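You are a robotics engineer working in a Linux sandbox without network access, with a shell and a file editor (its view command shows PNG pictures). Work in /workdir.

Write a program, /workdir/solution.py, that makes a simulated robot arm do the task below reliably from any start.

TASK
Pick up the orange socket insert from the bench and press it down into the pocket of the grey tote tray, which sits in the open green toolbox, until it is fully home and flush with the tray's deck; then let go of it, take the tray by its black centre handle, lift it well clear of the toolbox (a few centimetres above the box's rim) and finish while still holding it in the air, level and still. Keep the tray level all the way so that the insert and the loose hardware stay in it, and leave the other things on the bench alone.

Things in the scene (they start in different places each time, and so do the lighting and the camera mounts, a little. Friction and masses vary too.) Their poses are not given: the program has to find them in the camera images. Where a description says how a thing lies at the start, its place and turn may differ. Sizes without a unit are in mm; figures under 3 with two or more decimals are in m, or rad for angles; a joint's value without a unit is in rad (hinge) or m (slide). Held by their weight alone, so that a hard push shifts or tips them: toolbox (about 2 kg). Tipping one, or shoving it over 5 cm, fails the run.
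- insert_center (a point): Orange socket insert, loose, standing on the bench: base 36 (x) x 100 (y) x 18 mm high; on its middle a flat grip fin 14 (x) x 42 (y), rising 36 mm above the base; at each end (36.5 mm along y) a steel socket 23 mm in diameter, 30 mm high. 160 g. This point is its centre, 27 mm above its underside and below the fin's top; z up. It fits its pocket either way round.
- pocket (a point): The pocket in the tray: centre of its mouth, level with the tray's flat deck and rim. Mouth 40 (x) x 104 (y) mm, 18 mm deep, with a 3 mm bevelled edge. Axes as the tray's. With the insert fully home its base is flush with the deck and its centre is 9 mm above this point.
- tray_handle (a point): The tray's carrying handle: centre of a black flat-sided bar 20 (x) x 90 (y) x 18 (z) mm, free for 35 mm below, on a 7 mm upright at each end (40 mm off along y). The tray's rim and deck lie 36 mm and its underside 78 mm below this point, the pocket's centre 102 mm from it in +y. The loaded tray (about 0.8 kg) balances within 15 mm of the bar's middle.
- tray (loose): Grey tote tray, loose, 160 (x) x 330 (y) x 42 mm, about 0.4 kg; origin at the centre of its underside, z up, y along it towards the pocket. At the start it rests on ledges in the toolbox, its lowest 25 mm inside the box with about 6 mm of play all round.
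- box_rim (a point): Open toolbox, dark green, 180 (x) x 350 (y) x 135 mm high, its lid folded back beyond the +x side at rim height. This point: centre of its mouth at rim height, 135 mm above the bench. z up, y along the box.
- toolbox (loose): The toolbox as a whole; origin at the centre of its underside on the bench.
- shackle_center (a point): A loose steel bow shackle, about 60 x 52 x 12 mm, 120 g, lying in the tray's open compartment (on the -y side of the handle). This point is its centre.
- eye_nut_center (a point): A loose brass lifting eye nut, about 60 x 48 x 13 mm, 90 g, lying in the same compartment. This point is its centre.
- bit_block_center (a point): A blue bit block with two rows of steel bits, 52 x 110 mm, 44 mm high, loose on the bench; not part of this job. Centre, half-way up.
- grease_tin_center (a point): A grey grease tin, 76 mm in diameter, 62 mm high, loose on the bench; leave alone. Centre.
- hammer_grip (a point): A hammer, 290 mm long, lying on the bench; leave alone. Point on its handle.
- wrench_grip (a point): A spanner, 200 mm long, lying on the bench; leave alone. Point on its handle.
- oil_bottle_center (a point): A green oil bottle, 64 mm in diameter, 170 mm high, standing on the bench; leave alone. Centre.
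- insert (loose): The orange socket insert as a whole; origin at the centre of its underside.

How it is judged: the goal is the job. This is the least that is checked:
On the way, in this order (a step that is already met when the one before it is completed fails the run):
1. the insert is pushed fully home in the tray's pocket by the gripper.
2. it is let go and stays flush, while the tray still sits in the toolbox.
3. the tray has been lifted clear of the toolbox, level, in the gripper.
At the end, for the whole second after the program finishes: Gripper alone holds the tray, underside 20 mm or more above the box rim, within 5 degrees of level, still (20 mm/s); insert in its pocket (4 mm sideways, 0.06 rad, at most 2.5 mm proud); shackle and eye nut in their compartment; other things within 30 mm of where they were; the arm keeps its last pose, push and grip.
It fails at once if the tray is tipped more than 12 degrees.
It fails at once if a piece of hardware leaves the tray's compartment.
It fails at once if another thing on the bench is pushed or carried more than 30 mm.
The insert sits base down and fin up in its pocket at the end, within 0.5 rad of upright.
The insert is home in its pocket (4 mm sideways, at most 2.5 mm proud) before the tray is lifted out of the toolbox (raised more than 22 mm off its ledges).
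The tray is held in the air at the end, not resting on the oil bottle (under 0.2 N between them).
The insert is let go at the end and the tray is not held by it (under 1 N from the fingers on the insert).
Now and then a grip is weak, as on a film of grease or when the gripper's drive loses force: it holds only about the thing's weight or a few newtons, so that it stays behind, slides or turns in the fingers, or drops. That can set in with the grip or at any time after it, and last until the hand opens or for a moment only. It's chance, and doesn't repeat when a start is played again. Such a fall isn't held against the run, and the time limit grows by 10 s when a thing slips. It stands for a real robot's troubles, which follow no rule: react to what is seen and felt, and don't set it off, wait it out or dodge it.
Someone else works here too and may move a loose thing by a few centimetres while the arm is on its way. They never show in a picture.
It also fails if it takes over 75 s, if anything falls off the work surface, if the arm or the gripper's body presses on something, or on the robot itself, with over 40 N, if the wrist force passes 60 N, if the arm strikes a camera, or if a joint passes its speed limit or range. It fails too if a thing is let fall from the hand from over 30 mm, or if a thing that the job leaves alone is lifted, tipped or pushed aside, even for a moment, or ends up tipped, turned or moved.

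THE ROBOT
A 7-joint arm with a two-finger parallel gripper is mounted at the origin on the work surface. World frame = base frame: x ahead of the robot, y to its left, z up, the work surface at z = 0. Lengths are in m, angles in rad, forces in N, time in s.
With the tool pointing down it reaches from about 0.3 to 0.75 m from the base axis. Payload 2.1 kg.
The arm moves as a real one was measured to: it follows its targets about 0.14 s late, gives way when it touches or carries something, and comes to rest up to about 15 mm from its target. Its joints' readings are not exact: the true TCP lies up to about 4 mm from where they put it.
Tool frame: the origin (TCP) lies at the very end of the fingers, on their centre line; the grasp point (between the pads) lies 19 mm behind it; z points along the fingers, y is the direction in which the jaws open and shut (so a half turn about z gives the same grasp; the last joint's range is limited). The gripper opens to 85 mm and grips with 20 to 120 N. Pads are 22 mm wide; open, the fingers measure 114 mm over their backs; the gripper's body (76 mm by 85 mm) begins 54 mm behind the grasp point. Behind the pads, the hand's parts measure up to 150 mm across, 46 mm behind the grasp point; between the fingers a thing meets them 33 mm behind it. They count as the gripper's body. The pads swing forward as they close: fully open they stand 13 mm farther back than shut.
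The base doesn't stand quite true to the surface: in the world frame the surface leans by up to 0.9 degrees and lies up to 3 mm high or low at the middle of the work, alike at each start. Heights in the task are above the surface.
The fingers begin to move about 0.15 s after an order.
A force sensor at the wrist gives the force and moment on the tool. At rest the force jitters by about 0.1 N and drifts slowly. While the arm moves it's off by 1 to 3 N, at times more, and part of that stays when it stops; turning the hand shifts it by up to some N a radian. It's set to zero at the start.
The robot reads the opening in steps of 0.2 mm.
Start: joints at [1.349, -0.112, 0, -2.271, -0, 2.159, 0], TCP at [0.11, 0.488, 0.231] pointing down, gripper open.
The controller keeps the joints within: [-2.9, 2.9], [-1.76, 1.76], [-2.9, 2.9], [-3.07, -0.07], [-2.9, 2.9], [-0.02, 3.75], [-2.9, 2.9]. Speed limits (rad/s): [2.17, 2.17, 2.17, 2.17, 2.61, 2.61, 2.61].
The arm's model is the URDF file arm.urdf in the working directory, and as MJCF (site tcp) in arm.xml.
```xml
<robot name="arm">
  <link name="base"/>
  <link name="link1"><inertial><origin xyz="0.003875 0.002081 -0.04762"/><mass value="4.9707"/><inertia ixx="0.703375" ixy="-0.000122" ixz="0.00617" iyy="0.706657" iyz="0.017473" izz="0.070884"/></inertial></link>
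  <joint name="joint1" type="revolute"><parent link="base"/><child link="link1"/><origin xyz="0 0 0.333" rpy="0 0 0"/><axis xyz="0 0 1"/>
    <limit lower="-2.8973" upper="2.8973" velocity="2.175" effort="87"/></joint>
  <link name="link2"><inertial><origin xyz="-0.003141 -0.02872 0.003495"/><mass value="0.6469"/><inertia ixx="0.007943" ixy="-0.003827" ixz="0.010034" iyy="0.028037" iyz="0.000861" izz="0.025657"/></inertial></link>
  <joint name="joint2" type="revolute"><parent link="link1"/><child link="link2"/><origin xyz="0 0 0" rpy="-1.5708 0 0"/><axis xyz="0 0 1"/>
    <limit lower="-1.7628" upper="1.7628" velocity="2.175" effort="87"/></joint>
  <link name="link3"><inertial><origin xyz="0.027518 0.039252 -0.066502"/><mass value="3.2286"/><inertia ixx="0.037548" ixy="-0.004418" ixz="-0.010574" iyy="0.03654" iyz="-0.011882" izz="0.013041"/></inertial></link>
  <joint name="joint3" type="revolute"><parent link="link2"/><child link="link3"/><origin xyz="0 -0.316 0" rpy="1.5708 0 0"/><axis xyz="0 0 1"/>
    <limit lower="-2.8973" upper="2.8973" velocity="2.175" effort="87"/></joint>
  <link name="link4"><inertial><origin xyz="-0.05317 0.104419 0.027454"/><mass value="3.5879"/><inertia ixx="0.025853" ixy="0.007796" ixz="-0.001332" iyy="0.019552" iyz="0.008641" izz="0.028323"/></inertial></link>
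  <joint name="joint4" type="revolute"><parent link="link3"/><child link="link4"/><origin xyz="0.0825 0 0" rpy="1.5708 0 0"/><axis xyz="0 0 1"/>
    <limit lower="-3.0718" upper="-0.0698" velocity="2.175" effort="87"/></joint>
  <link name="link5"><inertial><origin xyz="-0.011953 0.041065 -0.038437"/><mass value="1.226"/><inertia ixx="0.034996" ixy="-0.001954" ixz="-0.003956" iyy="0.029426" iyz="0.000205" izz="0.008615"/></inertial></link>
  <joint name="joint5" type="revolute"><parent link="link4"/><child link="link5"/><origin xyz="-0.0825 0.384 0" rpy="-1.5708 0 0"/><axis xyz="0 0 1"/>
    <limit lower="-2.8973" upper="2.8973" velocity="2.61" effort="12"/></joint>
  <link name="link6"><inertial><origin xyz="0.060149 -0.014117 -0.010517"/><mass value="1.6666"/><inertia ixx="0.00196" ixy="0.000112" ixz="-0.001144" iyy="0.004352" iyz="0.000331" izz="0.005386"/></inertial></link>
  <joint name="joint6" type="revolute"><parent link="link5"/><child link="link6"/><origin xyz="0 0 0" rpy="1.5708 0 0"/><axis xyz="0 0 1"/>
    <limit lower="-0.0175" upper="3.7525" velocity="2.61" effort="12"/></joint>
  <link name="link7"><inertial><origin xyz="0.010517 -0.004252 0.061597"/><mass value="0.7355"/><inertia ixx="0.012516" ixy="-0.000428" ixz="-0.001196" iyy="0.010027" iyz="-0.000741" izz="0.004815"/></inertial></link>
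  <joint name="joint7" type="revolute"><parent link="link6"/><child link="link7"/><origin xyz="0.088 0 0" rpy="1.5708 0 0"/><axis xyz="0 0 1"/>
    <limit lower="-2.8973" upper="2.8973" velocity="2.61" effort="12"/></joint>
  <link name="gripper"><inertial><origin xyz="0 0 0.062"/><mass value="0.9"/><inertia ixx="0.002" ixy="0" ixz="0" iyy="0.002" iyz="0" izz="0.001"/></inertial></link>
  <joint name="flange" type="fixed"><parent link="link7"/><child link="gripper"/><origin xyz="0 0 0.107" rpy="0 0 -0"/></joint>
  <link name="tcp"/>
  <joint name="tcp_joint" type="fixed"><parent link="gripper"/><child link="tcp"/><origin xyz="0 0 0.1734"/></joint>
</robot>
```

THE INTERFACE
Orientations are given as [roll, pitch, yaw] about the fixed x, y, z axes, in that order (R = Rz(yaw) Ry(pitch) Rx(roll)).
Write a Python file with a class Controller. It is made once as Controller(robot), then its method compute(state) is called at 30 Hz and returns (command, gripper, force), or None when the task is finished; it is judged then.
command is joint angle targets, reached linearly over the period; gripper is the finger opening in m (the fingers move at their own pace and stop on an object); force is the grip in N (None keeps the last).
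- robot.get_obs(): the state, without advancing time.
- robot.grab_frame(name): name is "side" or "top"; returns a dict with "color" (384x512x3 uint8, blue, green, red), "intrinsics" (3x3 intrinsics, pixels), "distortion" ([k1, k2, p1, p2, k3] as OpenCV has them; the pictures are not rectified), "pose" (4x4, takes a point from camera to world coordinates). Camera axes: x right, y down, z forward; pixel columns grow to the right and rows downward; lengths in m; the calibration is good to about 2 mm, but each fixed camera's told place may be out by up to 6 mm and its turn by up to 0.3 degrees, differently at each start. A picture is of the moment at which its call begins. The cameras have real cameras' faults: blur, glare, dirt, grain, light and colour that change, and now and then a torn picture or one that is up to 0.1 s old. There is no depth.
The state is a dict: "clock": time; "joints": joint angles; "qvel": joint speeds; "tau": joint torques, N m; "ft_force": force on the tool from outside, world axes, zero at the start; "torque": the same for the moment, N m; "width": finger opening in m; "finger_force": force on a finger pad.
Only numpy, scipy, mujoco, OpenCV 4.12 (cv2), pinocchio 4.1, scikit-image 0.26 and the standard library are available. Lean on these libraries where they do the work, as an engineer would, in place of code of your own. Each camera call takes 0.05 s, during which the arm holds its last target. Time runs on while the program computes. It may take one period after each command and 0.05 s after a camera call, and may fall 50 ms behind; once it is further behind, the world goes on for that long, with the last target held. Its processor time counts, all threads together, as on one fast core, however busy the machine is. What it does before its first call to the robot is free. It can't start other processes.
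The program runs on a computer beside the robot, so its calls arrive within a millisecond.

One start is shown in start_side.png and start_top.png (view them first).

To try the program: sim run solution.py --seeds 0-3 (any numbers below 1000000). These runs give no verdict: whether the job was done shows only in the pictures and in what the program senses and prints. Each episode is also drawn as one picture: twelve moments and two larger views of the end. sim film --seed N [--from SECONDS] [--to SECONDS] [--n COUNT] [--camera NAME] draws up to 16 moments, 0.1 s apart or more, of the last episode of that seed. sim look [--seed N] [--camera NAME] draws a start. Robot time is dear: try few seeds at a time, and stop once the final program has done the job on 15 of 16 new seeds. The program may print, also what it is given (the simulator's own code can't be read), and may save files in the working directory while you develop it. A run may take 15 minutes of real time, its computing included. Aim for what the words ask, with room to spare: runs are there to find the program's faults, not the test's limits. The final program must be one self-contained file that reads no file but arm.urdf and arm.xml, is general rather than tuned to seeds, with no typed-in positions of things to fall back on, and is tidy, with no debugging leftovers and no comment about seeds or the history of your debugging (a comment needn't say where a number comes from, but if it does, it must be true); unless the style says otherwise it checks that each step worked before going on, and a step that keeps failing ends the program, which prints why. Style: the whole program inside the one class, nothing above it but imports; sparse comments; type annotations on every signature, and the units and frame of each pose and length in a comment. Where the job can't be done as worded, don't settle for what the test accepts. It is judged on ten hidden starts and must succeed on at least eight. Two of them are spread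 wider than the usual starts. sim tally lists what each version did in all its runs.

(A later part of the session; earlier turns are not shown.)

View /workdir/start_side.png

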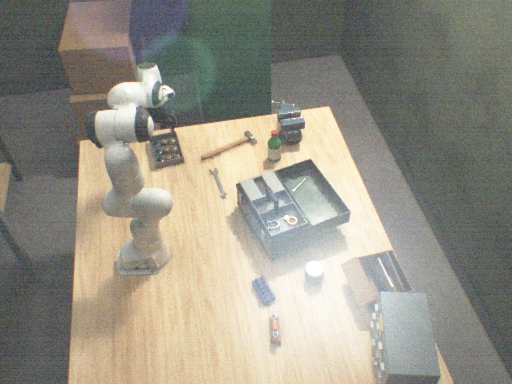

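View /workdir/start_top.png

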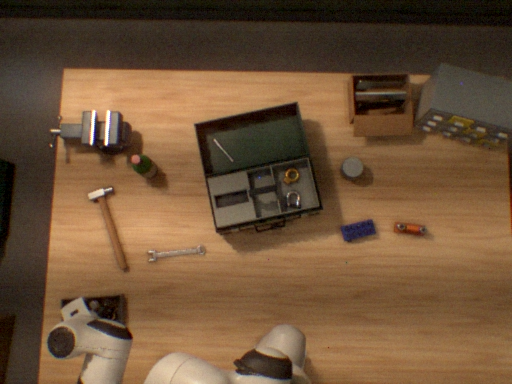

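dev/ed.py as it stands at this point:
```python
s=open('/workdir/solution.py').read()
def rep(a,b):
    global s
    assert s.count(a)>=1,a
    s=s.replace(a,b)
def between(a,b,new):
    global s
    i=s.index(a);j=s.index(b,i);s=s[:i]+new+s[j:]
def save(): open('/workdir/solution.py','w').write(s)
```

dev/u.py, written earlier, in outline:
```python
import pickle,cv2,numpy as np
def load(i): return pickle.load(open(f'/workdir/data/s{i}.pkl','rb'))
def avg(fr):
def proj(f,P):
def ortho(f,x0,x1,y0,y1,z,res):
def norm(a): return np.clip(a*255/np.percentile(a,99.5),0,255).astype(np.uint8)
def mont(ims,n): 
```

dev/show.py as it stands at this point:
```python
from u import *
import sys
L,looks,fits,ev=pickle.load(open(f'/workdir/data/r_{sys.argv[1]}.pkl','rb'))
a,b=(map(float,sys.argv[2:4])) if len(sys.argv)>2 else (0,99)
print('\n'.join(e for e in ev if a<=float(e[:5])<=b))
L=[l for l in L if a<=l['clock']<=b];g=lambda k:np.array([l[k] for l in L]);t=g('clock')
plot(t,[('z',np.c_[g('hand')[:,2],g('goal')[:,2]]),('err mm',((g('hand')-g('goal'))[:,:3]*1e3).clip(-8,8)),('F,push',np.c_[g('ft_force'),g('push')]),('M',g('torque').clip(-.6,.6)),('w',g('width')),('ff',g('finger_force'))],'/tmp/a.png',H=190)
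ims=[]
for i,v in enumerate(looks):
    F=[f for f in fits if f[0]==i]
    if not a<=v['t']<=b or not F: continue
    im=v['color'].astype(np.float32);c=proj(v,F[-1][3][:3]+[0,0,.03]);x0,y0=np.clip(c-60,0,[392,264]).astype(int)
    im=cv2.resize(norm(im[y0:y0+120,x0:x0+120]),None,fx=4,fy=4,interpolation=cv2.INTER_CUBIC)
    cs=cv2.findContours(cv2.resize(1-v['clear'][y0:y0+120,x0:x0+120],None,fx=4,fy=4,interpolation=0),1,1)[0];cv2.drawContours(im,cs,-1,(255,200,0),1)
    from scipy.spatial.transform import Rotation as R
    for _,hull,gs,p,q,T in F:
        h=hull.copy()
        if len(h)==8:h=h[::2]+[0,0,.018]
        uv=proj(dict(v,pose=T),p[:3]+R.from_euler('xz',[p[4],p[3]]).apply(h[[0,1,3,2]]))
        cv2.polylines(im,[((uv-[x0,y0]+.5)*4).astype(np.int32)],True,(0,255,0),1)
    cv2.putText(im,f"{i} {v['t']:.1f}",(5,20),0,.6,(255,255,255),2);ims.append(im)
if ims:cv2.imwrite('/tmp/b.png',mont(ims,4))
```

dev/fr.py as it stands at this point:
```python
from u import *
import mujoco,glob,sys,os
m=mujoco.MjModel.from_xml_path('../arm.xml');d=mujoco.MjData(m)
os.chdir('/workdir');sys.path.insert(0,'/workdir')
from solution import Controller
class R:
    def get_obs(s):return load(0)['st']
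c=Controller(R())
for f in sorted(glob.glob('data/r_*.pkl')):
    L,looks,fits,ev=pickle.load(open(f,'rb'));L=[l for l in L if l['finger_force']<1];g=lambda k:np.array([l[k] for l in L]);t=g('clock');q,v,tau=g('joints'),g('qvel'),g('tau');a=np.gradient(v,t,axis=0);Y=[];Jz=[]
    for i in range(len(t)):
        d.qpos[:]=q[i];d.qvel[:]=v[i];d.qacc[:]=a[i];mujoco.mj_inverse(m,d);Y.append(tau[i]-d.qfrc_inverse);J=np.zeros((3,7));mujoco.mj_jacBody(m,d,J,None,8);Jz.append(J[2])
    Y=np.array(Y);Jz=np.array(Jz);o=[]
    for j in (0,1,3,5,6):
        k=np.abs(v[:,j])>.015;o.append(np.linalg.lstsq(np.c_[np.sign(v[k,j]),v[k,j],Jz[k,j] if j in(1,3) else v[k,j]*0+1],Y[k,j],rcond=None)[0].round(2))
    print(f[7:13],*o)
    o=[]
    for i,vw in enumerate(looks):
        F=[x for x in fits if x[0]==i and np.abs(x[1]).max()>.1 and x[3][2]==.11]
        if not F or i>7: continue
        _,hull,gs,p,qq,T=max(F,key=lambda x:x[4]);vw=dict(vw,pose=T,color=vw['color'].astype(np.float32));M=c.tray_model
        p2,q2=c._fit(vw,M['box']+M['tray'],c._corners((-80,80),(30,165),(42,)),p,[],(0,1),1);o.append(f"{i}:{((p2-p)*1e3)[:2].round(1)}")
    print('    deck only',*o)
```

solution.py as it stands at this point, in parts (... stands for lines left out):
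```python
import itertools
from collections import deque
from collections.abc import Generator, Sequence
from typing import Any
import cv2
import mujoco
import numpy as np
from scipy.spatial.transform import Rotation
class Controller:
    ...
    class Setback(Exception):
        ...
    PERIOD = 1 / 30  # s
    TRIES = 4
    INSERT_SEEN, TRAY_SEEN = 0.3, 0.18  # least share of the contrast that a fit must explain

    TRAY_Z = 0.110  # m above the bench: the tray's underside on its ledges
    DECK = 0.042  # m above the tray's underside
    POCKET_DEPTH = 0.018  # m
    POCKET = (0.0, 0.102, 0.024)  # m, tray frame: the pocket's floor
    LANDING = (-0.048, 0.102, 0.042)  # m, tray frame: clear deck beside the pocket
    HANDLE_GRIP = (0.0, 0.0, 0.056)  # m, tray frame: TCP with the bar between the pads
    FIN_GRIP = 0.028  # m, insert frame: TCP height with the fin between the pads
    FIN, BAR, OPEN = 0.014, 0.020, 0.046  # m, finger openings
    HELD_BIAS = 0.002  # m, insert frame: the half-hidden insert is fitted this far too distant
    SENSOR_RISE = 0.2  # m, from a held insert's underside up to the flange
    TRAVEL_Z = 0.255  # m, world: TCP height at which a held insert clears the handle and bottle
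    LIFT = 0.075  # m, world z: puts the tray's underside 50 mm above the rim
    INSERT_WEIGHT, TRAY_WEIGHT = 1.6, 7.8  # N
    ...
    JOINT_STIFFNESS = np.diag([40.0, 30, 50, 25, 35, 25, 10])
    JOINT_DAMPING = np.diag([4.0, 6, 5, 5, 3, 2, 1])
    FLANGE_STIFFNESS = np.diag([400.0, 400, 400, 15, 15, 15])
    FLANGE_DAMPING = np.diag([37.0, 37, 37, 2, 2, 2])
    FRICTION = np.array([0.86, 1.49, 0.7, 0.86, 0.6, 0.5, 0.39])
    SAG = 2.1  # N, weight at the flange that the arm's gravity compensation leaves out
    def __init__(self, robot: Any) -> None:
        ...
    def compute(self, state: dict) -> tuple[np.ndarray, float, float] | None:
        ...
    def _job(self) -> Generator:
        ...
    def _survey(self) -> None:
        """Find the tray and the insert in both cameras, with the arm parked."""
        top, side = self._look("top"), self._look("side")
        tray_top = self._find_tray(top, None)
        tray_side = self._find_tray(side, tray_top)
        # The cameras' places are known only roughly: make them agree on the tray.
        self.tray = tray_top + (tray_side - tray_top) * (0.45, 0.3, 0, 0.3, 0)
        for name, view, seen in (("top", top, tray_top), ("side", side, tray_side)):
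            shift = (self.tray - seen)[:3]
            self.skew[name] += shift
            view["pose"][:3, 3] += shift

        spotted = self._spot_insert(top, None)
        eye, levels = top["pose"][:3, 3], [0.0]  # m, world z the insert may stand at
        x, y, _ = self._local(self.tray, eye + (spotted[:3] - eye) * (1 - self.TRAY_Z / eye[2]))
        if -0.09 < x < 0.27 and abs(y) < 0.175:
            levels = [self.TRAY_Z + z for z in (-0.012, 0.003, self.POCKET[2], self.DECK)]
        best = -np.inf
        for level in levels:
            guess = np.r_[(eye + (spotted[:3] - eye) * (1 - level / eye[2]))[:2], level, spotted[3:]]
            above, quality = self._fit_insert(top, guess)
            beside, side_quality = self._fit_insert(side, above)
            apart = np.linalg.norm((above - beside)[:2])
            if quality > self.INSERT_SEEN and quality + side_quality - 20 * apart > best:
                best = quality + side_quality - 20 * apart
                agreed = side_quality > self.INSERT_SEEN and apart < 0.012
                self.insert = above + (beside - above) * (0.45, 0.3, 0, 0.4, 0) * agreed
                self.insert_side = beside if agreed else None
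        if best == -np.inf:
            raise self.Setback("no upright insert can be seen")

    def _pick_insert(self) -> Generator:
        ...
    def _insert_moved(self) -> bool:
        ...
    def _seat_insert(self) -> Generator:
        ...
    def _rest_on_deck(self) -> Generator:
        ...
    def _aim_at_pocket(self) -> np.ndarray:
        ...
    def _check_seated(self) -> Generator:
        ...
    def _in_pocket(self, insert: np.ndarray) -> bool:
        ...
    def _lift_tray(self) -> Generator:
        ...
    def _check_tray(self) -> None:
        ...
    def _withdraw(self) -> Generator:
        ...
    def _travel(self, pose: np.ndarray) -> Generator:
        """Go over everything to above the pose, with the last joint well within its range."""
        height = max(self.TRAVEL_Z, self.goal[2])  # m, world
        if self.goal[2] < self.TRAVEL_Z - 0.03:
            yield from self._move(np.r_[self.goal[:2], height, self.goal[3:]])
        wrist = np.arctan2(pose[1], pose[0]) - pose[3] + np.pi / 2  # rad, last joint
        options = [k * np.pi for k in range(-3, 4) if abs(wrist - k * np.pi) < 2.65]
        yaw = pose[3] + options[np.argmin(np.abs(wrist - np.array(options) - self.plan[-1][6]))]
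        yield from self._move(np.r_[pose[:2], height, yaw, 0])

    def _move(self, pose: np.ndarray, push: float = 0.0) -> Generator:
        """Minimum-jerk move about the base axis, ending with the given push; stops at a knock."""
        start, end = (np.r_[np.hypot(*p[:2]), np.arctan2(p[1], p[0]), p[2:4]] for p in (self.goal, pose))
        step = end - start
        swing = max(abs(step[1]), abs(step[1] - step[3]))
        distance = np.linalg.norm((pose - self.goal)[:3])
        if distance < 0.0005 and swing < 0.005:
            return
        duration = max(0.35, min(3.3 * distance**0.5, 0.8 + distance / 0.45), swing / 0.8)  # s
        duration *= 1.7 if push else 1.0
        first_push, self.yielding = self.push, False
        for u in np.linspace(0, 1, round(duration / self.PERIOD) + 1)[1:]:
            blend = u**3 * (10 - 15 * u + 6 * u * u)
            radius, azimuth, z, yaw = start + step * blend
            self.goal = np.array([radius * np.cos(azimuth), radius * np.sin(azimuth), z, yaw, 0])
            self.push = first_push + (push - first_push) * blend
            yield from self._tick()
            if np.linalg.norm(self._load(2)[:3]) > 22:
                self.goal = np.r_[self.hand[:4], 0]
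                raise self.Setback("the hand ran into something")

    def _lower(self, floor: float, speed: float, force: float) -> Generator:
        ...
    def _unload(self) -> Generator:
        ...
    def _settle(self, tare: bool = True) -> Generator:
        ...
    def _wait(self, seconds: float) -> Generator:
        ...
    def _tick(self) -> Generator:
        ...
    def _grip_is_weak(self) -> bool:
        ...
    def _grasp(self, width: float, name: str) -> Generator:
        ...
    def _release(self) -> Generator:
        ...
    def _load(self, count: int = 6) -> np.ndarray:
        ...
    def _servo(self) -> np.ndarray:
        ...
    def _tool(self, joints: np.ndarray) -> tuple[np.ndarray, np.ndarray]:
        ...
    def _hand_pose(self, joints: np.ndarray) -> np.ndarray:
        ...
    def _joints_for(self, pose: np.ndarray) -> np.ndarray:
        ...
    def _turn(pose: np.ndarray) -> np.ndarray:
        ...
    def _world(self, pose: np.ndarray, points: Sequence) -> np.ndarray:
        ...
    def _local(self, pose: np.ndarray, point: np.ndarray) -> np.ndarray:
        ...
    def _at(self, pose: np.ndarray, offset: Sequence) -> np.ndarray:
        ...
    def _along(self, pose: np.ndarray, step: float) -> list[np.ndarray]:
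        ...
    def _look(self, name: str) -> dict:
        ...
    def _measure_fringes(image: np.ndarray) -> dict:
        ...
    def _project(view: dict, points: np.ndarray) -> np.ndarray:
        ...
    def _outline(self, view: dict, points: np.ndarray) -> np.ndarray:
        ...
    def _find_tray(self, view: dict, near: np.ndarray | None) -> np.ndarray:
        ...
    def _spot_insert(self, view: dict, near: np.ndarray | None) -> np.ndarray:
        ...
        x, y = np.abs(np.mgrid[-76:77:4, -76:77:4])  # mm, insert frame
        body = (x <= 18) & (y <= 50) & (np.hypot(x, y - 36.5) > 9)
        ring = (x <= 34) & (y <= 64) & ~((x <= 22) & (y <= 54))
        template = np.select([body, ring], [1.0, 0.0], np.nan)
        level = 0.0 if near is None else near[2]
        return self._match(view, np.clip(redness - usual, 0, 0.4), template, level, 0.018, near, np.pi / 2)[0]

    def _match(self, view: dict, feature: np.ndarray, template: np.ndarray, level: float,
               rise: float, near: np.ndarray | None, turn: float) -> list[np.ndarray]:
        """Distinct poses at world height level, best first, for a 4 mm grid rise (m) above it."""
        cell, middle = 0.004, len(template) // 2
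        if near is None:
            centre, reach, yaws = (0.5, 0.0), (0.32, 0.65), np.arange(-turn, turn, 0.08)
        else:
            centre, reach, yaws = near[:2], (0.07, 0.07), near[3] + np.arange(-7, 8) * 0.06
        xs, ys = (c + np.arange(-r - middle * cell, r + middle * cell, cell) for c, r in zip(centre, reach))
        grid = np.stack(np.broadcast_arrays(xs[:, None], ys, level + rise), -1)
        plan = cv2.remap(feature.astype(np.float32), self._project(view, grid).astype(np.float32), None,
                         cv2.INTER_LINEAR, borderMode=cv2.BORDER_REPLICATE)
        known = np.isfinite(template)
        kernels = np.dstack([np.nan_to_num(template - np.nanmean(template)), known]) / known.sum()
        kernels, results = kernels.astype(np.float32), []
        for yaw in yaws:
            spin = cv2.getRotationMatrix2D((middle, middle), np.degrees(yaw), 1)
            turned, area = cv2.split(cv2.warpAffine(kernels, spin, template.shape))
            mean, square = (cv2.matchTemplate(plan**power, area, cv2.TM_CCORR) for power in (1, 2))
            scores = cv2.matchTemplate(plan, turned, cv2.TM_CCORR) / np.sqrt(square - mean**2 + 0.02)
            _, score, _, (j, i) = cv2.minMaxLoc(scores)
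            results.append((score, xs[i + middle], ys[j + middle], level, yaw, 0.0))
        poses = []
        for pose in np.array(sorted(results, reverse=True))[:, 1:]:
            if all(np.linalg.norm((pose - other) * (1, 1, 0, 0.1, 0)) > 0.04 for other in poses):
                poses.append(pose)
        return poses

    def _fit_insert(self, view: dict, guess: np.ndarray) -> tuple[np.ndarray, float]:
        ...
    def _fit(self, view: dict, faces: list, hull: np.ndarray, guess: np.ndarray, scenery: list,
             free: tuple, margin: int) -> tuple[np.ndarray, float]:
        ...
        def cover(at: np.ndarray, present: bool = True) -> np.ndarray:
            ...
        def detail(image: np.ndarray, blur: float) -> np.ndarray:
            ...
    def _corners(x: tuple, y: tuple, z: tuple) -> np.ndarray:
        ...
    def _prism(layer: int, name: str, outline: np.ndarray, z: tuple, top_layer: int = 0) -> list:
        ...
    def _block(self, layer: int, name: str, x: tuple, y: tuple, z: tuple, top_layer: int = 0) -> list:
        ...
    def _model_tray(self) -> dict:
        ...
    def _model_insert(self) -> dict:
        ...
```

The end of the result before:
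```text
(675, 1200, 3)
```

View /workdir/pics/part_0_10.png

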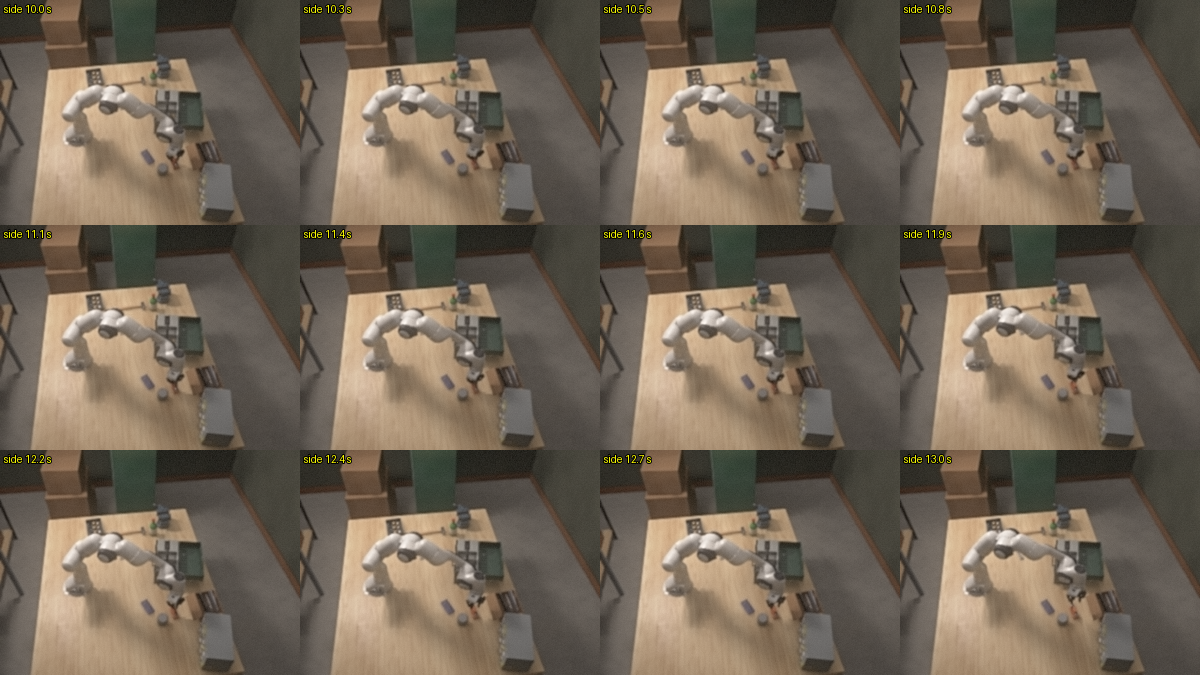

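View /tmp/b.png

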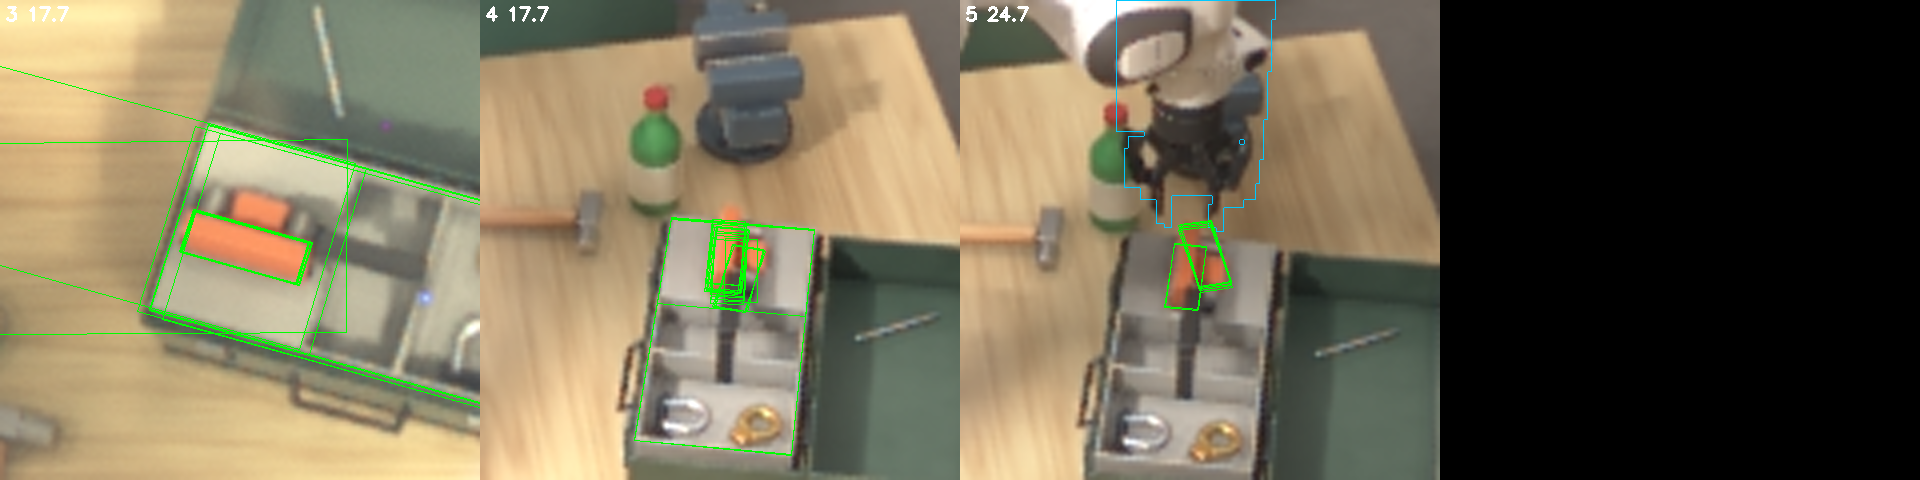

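```bash
cd /workdir/dev; python - <<'E'
from ed import *
rep("            if quality > self.INSERT_SEEN and quality + side_quality - 20 * apart > best:\n                best = quality + side_quality - 20 * apart\n",
"            score = quality + side_quality - 20 * apart\n            if score > best and quality > self.INSERT_SEEN and self._is_upright(top, above):\n                best = score\n")
rep('raise self.Setback("no upright insert can be seen")','raise self.Setback("the insert is out of sight or has fallen over")')
rep('''    def _match(''','''    def _is_upright(self, view: dict, insert: np.ndarray) -> bool:
        """Whether steel sockets, and not the orange base, show at both ends of the fin."""
        tops = self._project(view, self._world(insert, [(0, 0, 0.054), (0, -0.0365, 0.048), (0, 0.0365, 0.048)]))
        colours = np.array([cv2.getRectSubPix(view["color"], (3, 3), tuple(top)).mean((0, 1)) for top in tops])
        redness = np.log((colours[:, 2] + 8) / (colours[:, 1] + 8))
        return bool(redness[1:].max() < 0.7 * redness[0])

    def _match(''')
between("        height = max(self.TRAVEL_Z","        wrist = ",'''        def above(point: np.ndarray, yaw: float) -> np.ndarray:
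            return np.r_[point[:2] * min(1.0, 0.75 / np.hypot(*point[:2])), self.TRAVEL_Z, yaw, 0]

        if self.goal[2] < self.TRAVEL_Z - 0.03:
            yield from self._move(above(self.goal, self.goal[3]))
''')
rep("self._move(np.r_[pose[:2], height, yaw, 0])","self._move(above(pose, yaw))")
rep('''        step = end - start
''','''        if np.hypot(end[0] - 0.088, end[2] - 0.053) > 0.708:  # m, from the shoulder to the wrist
            raise self.Setback("the place is out of reach")
        step = end - start
''')
save()
E
cat > up.py <<'E'
from u import *
import sys,os,glob,time
os.chdir('/workdir');sys.path.insert(0,'/workdir')
from solution import Controller
class R:
    def get_obs(s):return load(0)['st']
c=Controller(R())
for f in sorted(glob.glob('data/r_*.pkl')):
  L,looks,fits,ev=pickle.load(open(f,'rb'));o=[]
  for i,v in enumerate(looks):
    if v['name']!='top':continue
    F=[f for f in fits if np.abs(f[1]).max()<.1 and f[0]==i];_,hull,g,p,q,T=max(F,key=lambda f:f[4]);v=dict(v,pose=T,color=v['color'].astype(np.float32))
    tops=c._project(v,c._world(p,[(0,0,.054),(0,-.0365,.048),(0,.0365,.048)]));col=np.array([cv2.getRectSubPix(v['color'],(3,3),tuple(t)).mean((0,1)) for t in tops])
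    o.append(f'{np.log((col[:,2]+8)/(col[:,1]+8)).round(2)} {c._is_upright(v,p)} q{q:.2f}')
  e=[l for l in L if l['push']>7 and l['hand'][2]>.235]
  if e:
    W=np.array([np.r_[l['ft_force'],l['torque']]-l['tare'] for l in e]);M=W[:,3:]+np.cross((0,0,.2),W[:,:3]);o.append(f'com y {M[:,0].mean()/W[:,2].mean()*1e3:.1f} Mstd {W[:,3].std():.3f} qvel {np.abs(e[-1]["qvel"]).max():.3f}')
  print(f[7:13],*o,sep=' | ')
E
python up.py; python show.py ce686e 29 50 | grep -v fit
```

View /tmp/a.png

```text
245311 | [0.63 0.32 0.22] True q0.62 | com y -3.5 Mstd 0.110 qvel 0.026
2d3edb | [0.64 0.36 0.36] True q0.66 | com y 2.2 Mstd 0.232 qvel 0.050
438618 | [0.73 0.6  0.46] False q0.67 | com y 0.3 Mstd 0.140 qvel 0.032
53a06f | [0.57 0.11 0.18] True q0.66 | com y 1.9 Mstd 0.134 qvel 0.032
63cd7c | [0.63 0.33 0.28] True q0.60 | com y -6.4 Mstd 0.089 qvel 0.014
75f1c5 | [0.62 0.11 0.26] True q0.63 | com y -3.5 Mstd 0.132 qvel 0.020
7bd430 | [0.65 0.19 0.27] True q0.65 | com y -22.2 Mstd 0.513 qvel 0.196
90d7d4 | [0.33 0.09 0.11] True q0.54 | [0.49 0.49 0.5 ] False q0.46 | [0.5  0.49 0.51] False q0.46 | [0.46 0.46 0.47] False q0.43
a4cf44 | [0.6  0.19 0.17] True q0.65 | com y 4.6 Mstd 0.212 qvel 0.006
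bbf382 | [0.6  0.27 0.23] True q0.64 | com y -0.4 Mstd 0.013 qvel 0.005
cda8c1 | [0.59 0.08 0.08] True q0.69 | com y -10.9 Mstd 0.013 qvel 0.003
ce686e | [0.64 0.19 0.18] True q0.59 | com y -3.4 Mstd 0.199 qvel 0.043
f85e3f | [0.56 0.14 0.15] True q0.66 | [0.57 0.1  0.1 ] True q0.58 | com y -5.4 Mstd 0.148 qvel 0.029
fc391f | [0.64 0.21 0.25] True q0.60 | [0.64 0.34 0.29] True q0.55 | com y -6.2 Mstd 0.207 qvel 0.033
 29.5 settle [ 506.6  163.8  211.6 -152.1    0. ] err [0.3 0.3 0.6 1.5] [ 4.77 -0.72 -0.03  0.16  0.04 -0.14] load [0. 0. 0. 0. 0. 0.] w 0.056026000000000006 0.0
 30.7 lower [0.166 0.04  4.   ] False [ 506.1  163.6  166.4 -152.7    0. ] [ 0.02  0.67  0.18  0.01 -0.01 -0.  ] push 0.0
 32.7 settle [ 505.9  163.3  178.  -153.1    0. ] err [-0.5 -0.2 -0.1 -0. ] [ 4.8  -0.37 -7.7   0.31  0.05 -0.14] load [ 0.03   0.35  -7.673  0.152  0.008 -0.   ] w 0.01853 108.0
 35.5 lower [0.163 0.03  4.   ] True [ 506.5  163.5  166.1 -153.1    0. ] [-2.93 -0.55  4.69 -0.12  0.74  0.  ] push 7.8
 38.6 settle [ 521.8  264.2  255.5 -154.6    0. ] err [-0.  -0.2  0.5 -1. ] [ 4.78 -0.66 -0.06  0.16  0.03 -0.15] load [0. 0. 0. 0. 0. 0.] w 0.045998000000000004 0.0
 40.5 settle [ 506.1  163.7  230.6 -152.6    0. ] err [-0.1 -0.  -0.4 -0.5] [ 4.81 -0.48  0.01  0.16  0.03 -0.15] load [0. 0. 0. 0. 0. 0.] w 0.056026000000000006 0.0
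 42.6 settle [ 506.6  164.3  211.6 -151.9    0. ] err [ 0.5 -0.3  0.6 -0.1] [ 4.81 -0.63  0.02  0.16  0.04 -0.14] load [0. 0. 0. 0. 0. 0.] w 0.056026000000000006 0.0
 43.8 lower [0.166 0.04  4.   ] False [ 506.1  164.3  166.4 -151.5    0. ] [ 0.21 -0.07 -0.15  0.   -0.01  0.  ] push 0.0
 45.8 settle [ 505.7  164.3  178.  -151.3    0. ] err [-0.5 -0.1 -0.1  0. ] [ 4.85 -1.07 -7.12  0.11  0.06 -0.15] load [ 0.048 -0.44  -7.138 -0.049  0.019 -0.011] w 0.01853 107.9
 47.8 settle [ 506.3  164.5  241.  -151.4    0. ] err [ 0.1  0.  -0.   0. ] [ 4.75 -0.59 -7.55  0.21  0.02 -0.14] load [-0.053  0.048 -7.568  0.044 -0.014 -0.005] w 0.01853 108.1
```

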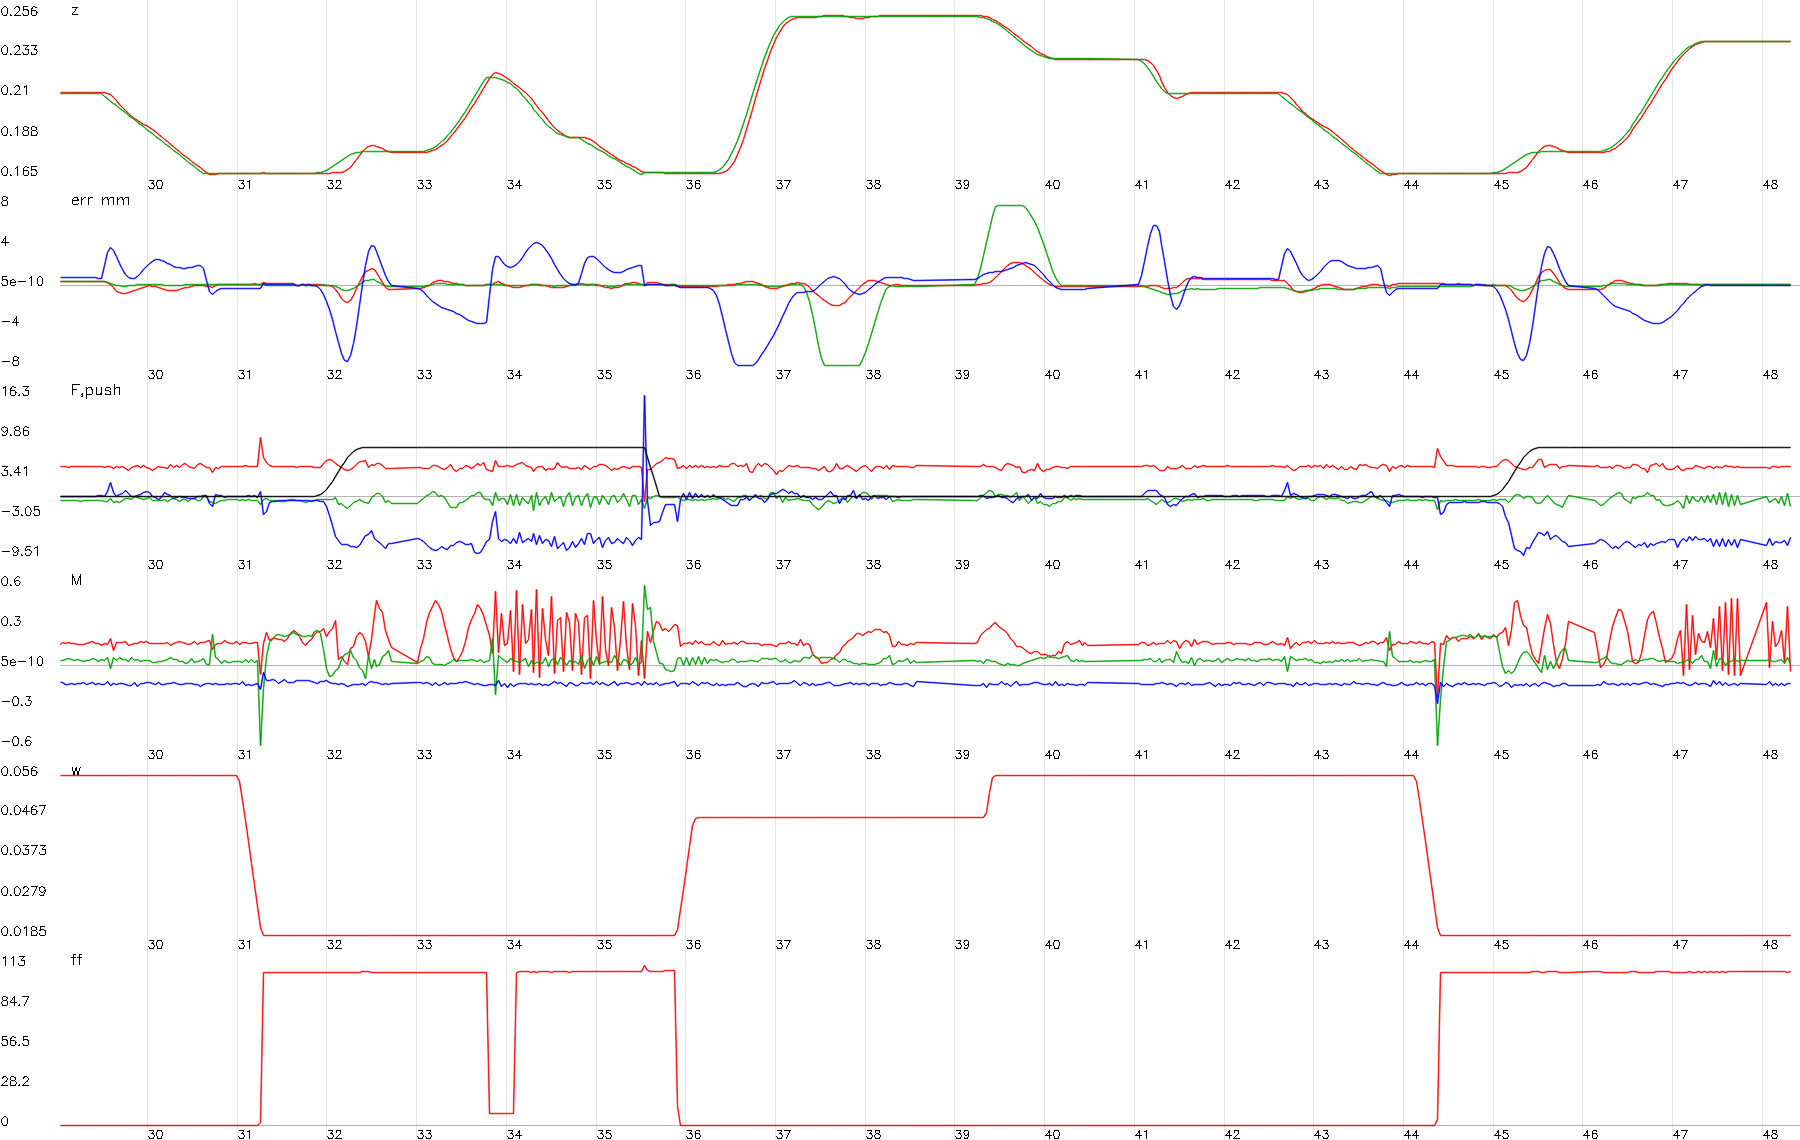

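```bash
cd /workdir/dev; python - <<'E'
from u import *
import glob
P=[]
for f in sorted(glob.glob('../data/r_*.pkl')):
    L=pickle.load(open(f,'rb'))[0];e=[l for l in L if l['push']>7][-75:]
    if len(e)<75: continue
    g=lambda k:np.array([l[k] for l in e]);print(f[10:16],g('joints')[-1].round(2),'qv',g('qvel')[-20:].std(0).round(3),'q',(g('joints')[-10:].std(0)*1e3).round(2),'F',g('ft_force')[-20:].std(0).round(2),g('torque')[-20:].std(0).round(2),g('finger_force')[-20:].std().round(2))
    P.append((f[10:16],g('torque')-g('torque').mean(0)))
plot(np.arange(75)/30,P,'/tmp/a.png',W=1400,H=120)
E
```

View /tmp/a.png

```text
2d3edb [ 0.24  0.15 -0.   -1.92  0.    2.07  2.09] qv [0.    0.001 0.002 0.004 0.036 0.024 0.018] q [0.01 0.01 0.   0.01 0.01 0.01 0.01] F [0.12 0.74 0.51] [0.23 0.02 0.01] 0.07
53a06f [ 0.3   0.19 -0.   -1.87 -0.    2.06  2.12] qv [0.001 0.001 0.002 0.003 0.024 0.016 0.012] q [0.01 0.01 0.01 0.   0.01 0.01 0.01] F [0.09 0.46 0.48] [0.14 0.02 0.01] 0.08
7bd430 [ 0.52 -0.03 -0.   -2.15 -0.    2.12  2.28] qv [0.001 0.001 0.004 0.007 0.06  0.059 0.036] q [0.01 0.   0.01 0.01 0.01 0.01 0.01] F [0.22 1.71 1.45] [0.47 0.06 0.02] 0.28
bbf382 [ 0.03  0.07 -0.   -2.03  0.    2.1  -1.57] qv [0.    0.002 0.001 0.001 0.003 0.001 0.009] q [0.01 0.01 0.   0.01 0.01 0.01 0.01] F [0.09 0.05 0.11] [0.01 0.02 0.02] 0.01
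cda8c1 [ 0.12 -0.17 -0.   -2.32  0.    2.14  1.43] qv [0.    0.001 0.    0.001 0.001 0.001 0.003] q [0.01 0.01 0.01 0.01 0.01 0.   0.  ] F [0.08 0.07 0.16] [0.01 0.02 0.02] 0.01
ce686e [ 0.31 -0.03  0.   -2.15  0.    2.12  2.04] qv [0.    0.001 0.002 0.003 0.033 0.02  0.018] q [0.01 0.01 0.01 0.01 0.01 0.01 0.01] F [0.11 0.79 0.53] [0.22 0.03 0.01] 0.08
```

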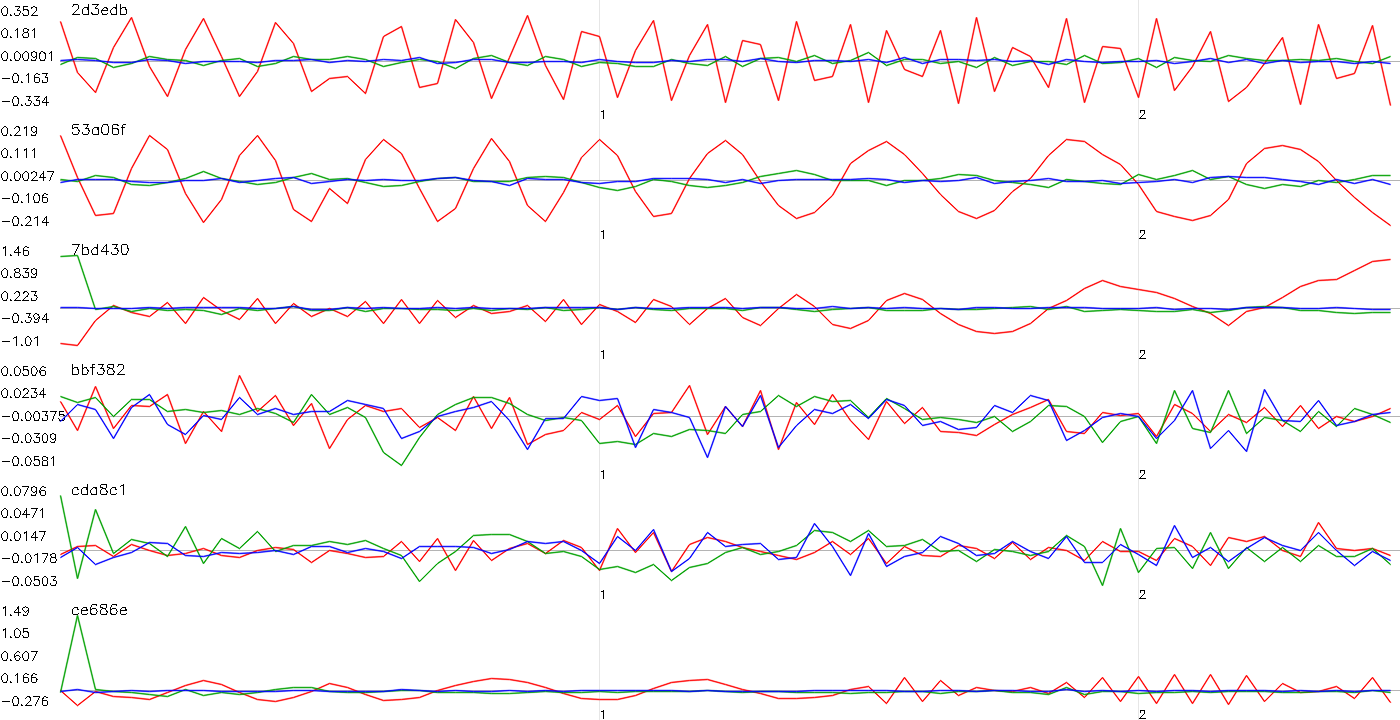

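```bash
cd /workdir/dev; python - <<'E'
from ed import *
rep("< 0.7 * redness[0]","< 0.9 * redness[0]")
rep("HANDLE_GRIP = (0.0, 0.0, 0.056)  # m, tray frame: TCP with the bar between the pads","HANDLE_GRIP = (0.0, -0.003, 0.056)  # m, tray frame: TCP with the pads at the usual balance point")
save()
E
cat > buzz.py <<'E'

_Logged = Controller
class Controller(_Logged):
    def _grip_is_weak(s): return False
    def _lift_tray(s):
        yield from super()._lift_tray()
        for g in (110, 120, 90, 70, 55, 40, 30, 55, 80):
            s.grip = g
            yield from s._wait(.5)
            yield from s._wait(.7)
            e = s.log[-21:]; G = lambda k: np.array([l[k] for l in e])
            print(g, G('finger_force').mean().round(), G('qvel').std(0).round(3), G('ft_force').std(0).round(2), G('torque').std(0).round(2))
        s._check_tray(); print(s.ev[-1])
E
cd ..; cat solution.py dev/wrap.py dev/buzz.py > dev/buzzed.py; sim run dev/buzzed.py --seeds 12
```

```text
seed 12: ran (46.45 s, 3.3 s of it while the program computed)
  peaks (forces smoothed over 0.04 s; joint_speed as a share of its limit): {'wrist_N': 21.53, 'joint_speed': 0.61}
  printed:
    110 116.0 [0.001 0.003 0.012 0.026 0.198 0.201 0.106] [0.69 4.99 5.44] [1.47 0.23 0.04]
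    120 130.0 [0.002 0.005 0.015 0.029 0.243 0.251 0.135] [0.66 6.15 6.35] [1.81 0.19 0.05]
    90 130.0 [0.001 0.003 0.015 0.032 0.243 0.24  0.126] [0.73 6.11 6.55] [1.78 0.26 0.04]
    70 130.0 [0.001 0.005 0.015 0.03  0.246 0.256 0.133] [0.63 6.12 6.38] [1.82 0.2  0.05]
    55 130.0 [0.002 0.003 0.014 0.031 0.239 0.246 0.132] [0.71 5.94 6.35] [1.74 0.21 0.04]
    40 52.0 [0.    0.001 0.001 0.001 0.001 0.001 0.005] [0.12 0.07 0.13] [0.01 0.03 0.01]
    30 52.0 [0.    0.001 0.    0.001 0.001 0.    0.006] [0.07 0.04 0.07] [0.01 0.01 0.01]
    55 54.0 [0.    0.    0.    0.    0.001 0.001 0.005] [0.05 0.04 0.07] [0.01 0.01 0.01]
    80 82.0 [0.    0.001 0.001 0.001 0.001 0.001 0.009] [0.06 0.06 0.07] [0.01 0.01 0.01]
     44.9 fit 10 side tray [ 468.1  259.3  174.3 -178.6   -9.1] moved [  1.4   0.  -10.6   8.2  -9.1] q=0.22
    Done: the insert is home and the tray is held level above the toolbox.
    log 7bd430
seed 12 drawn, picture: /workdir/pics/film_37_12.png
1 run
```

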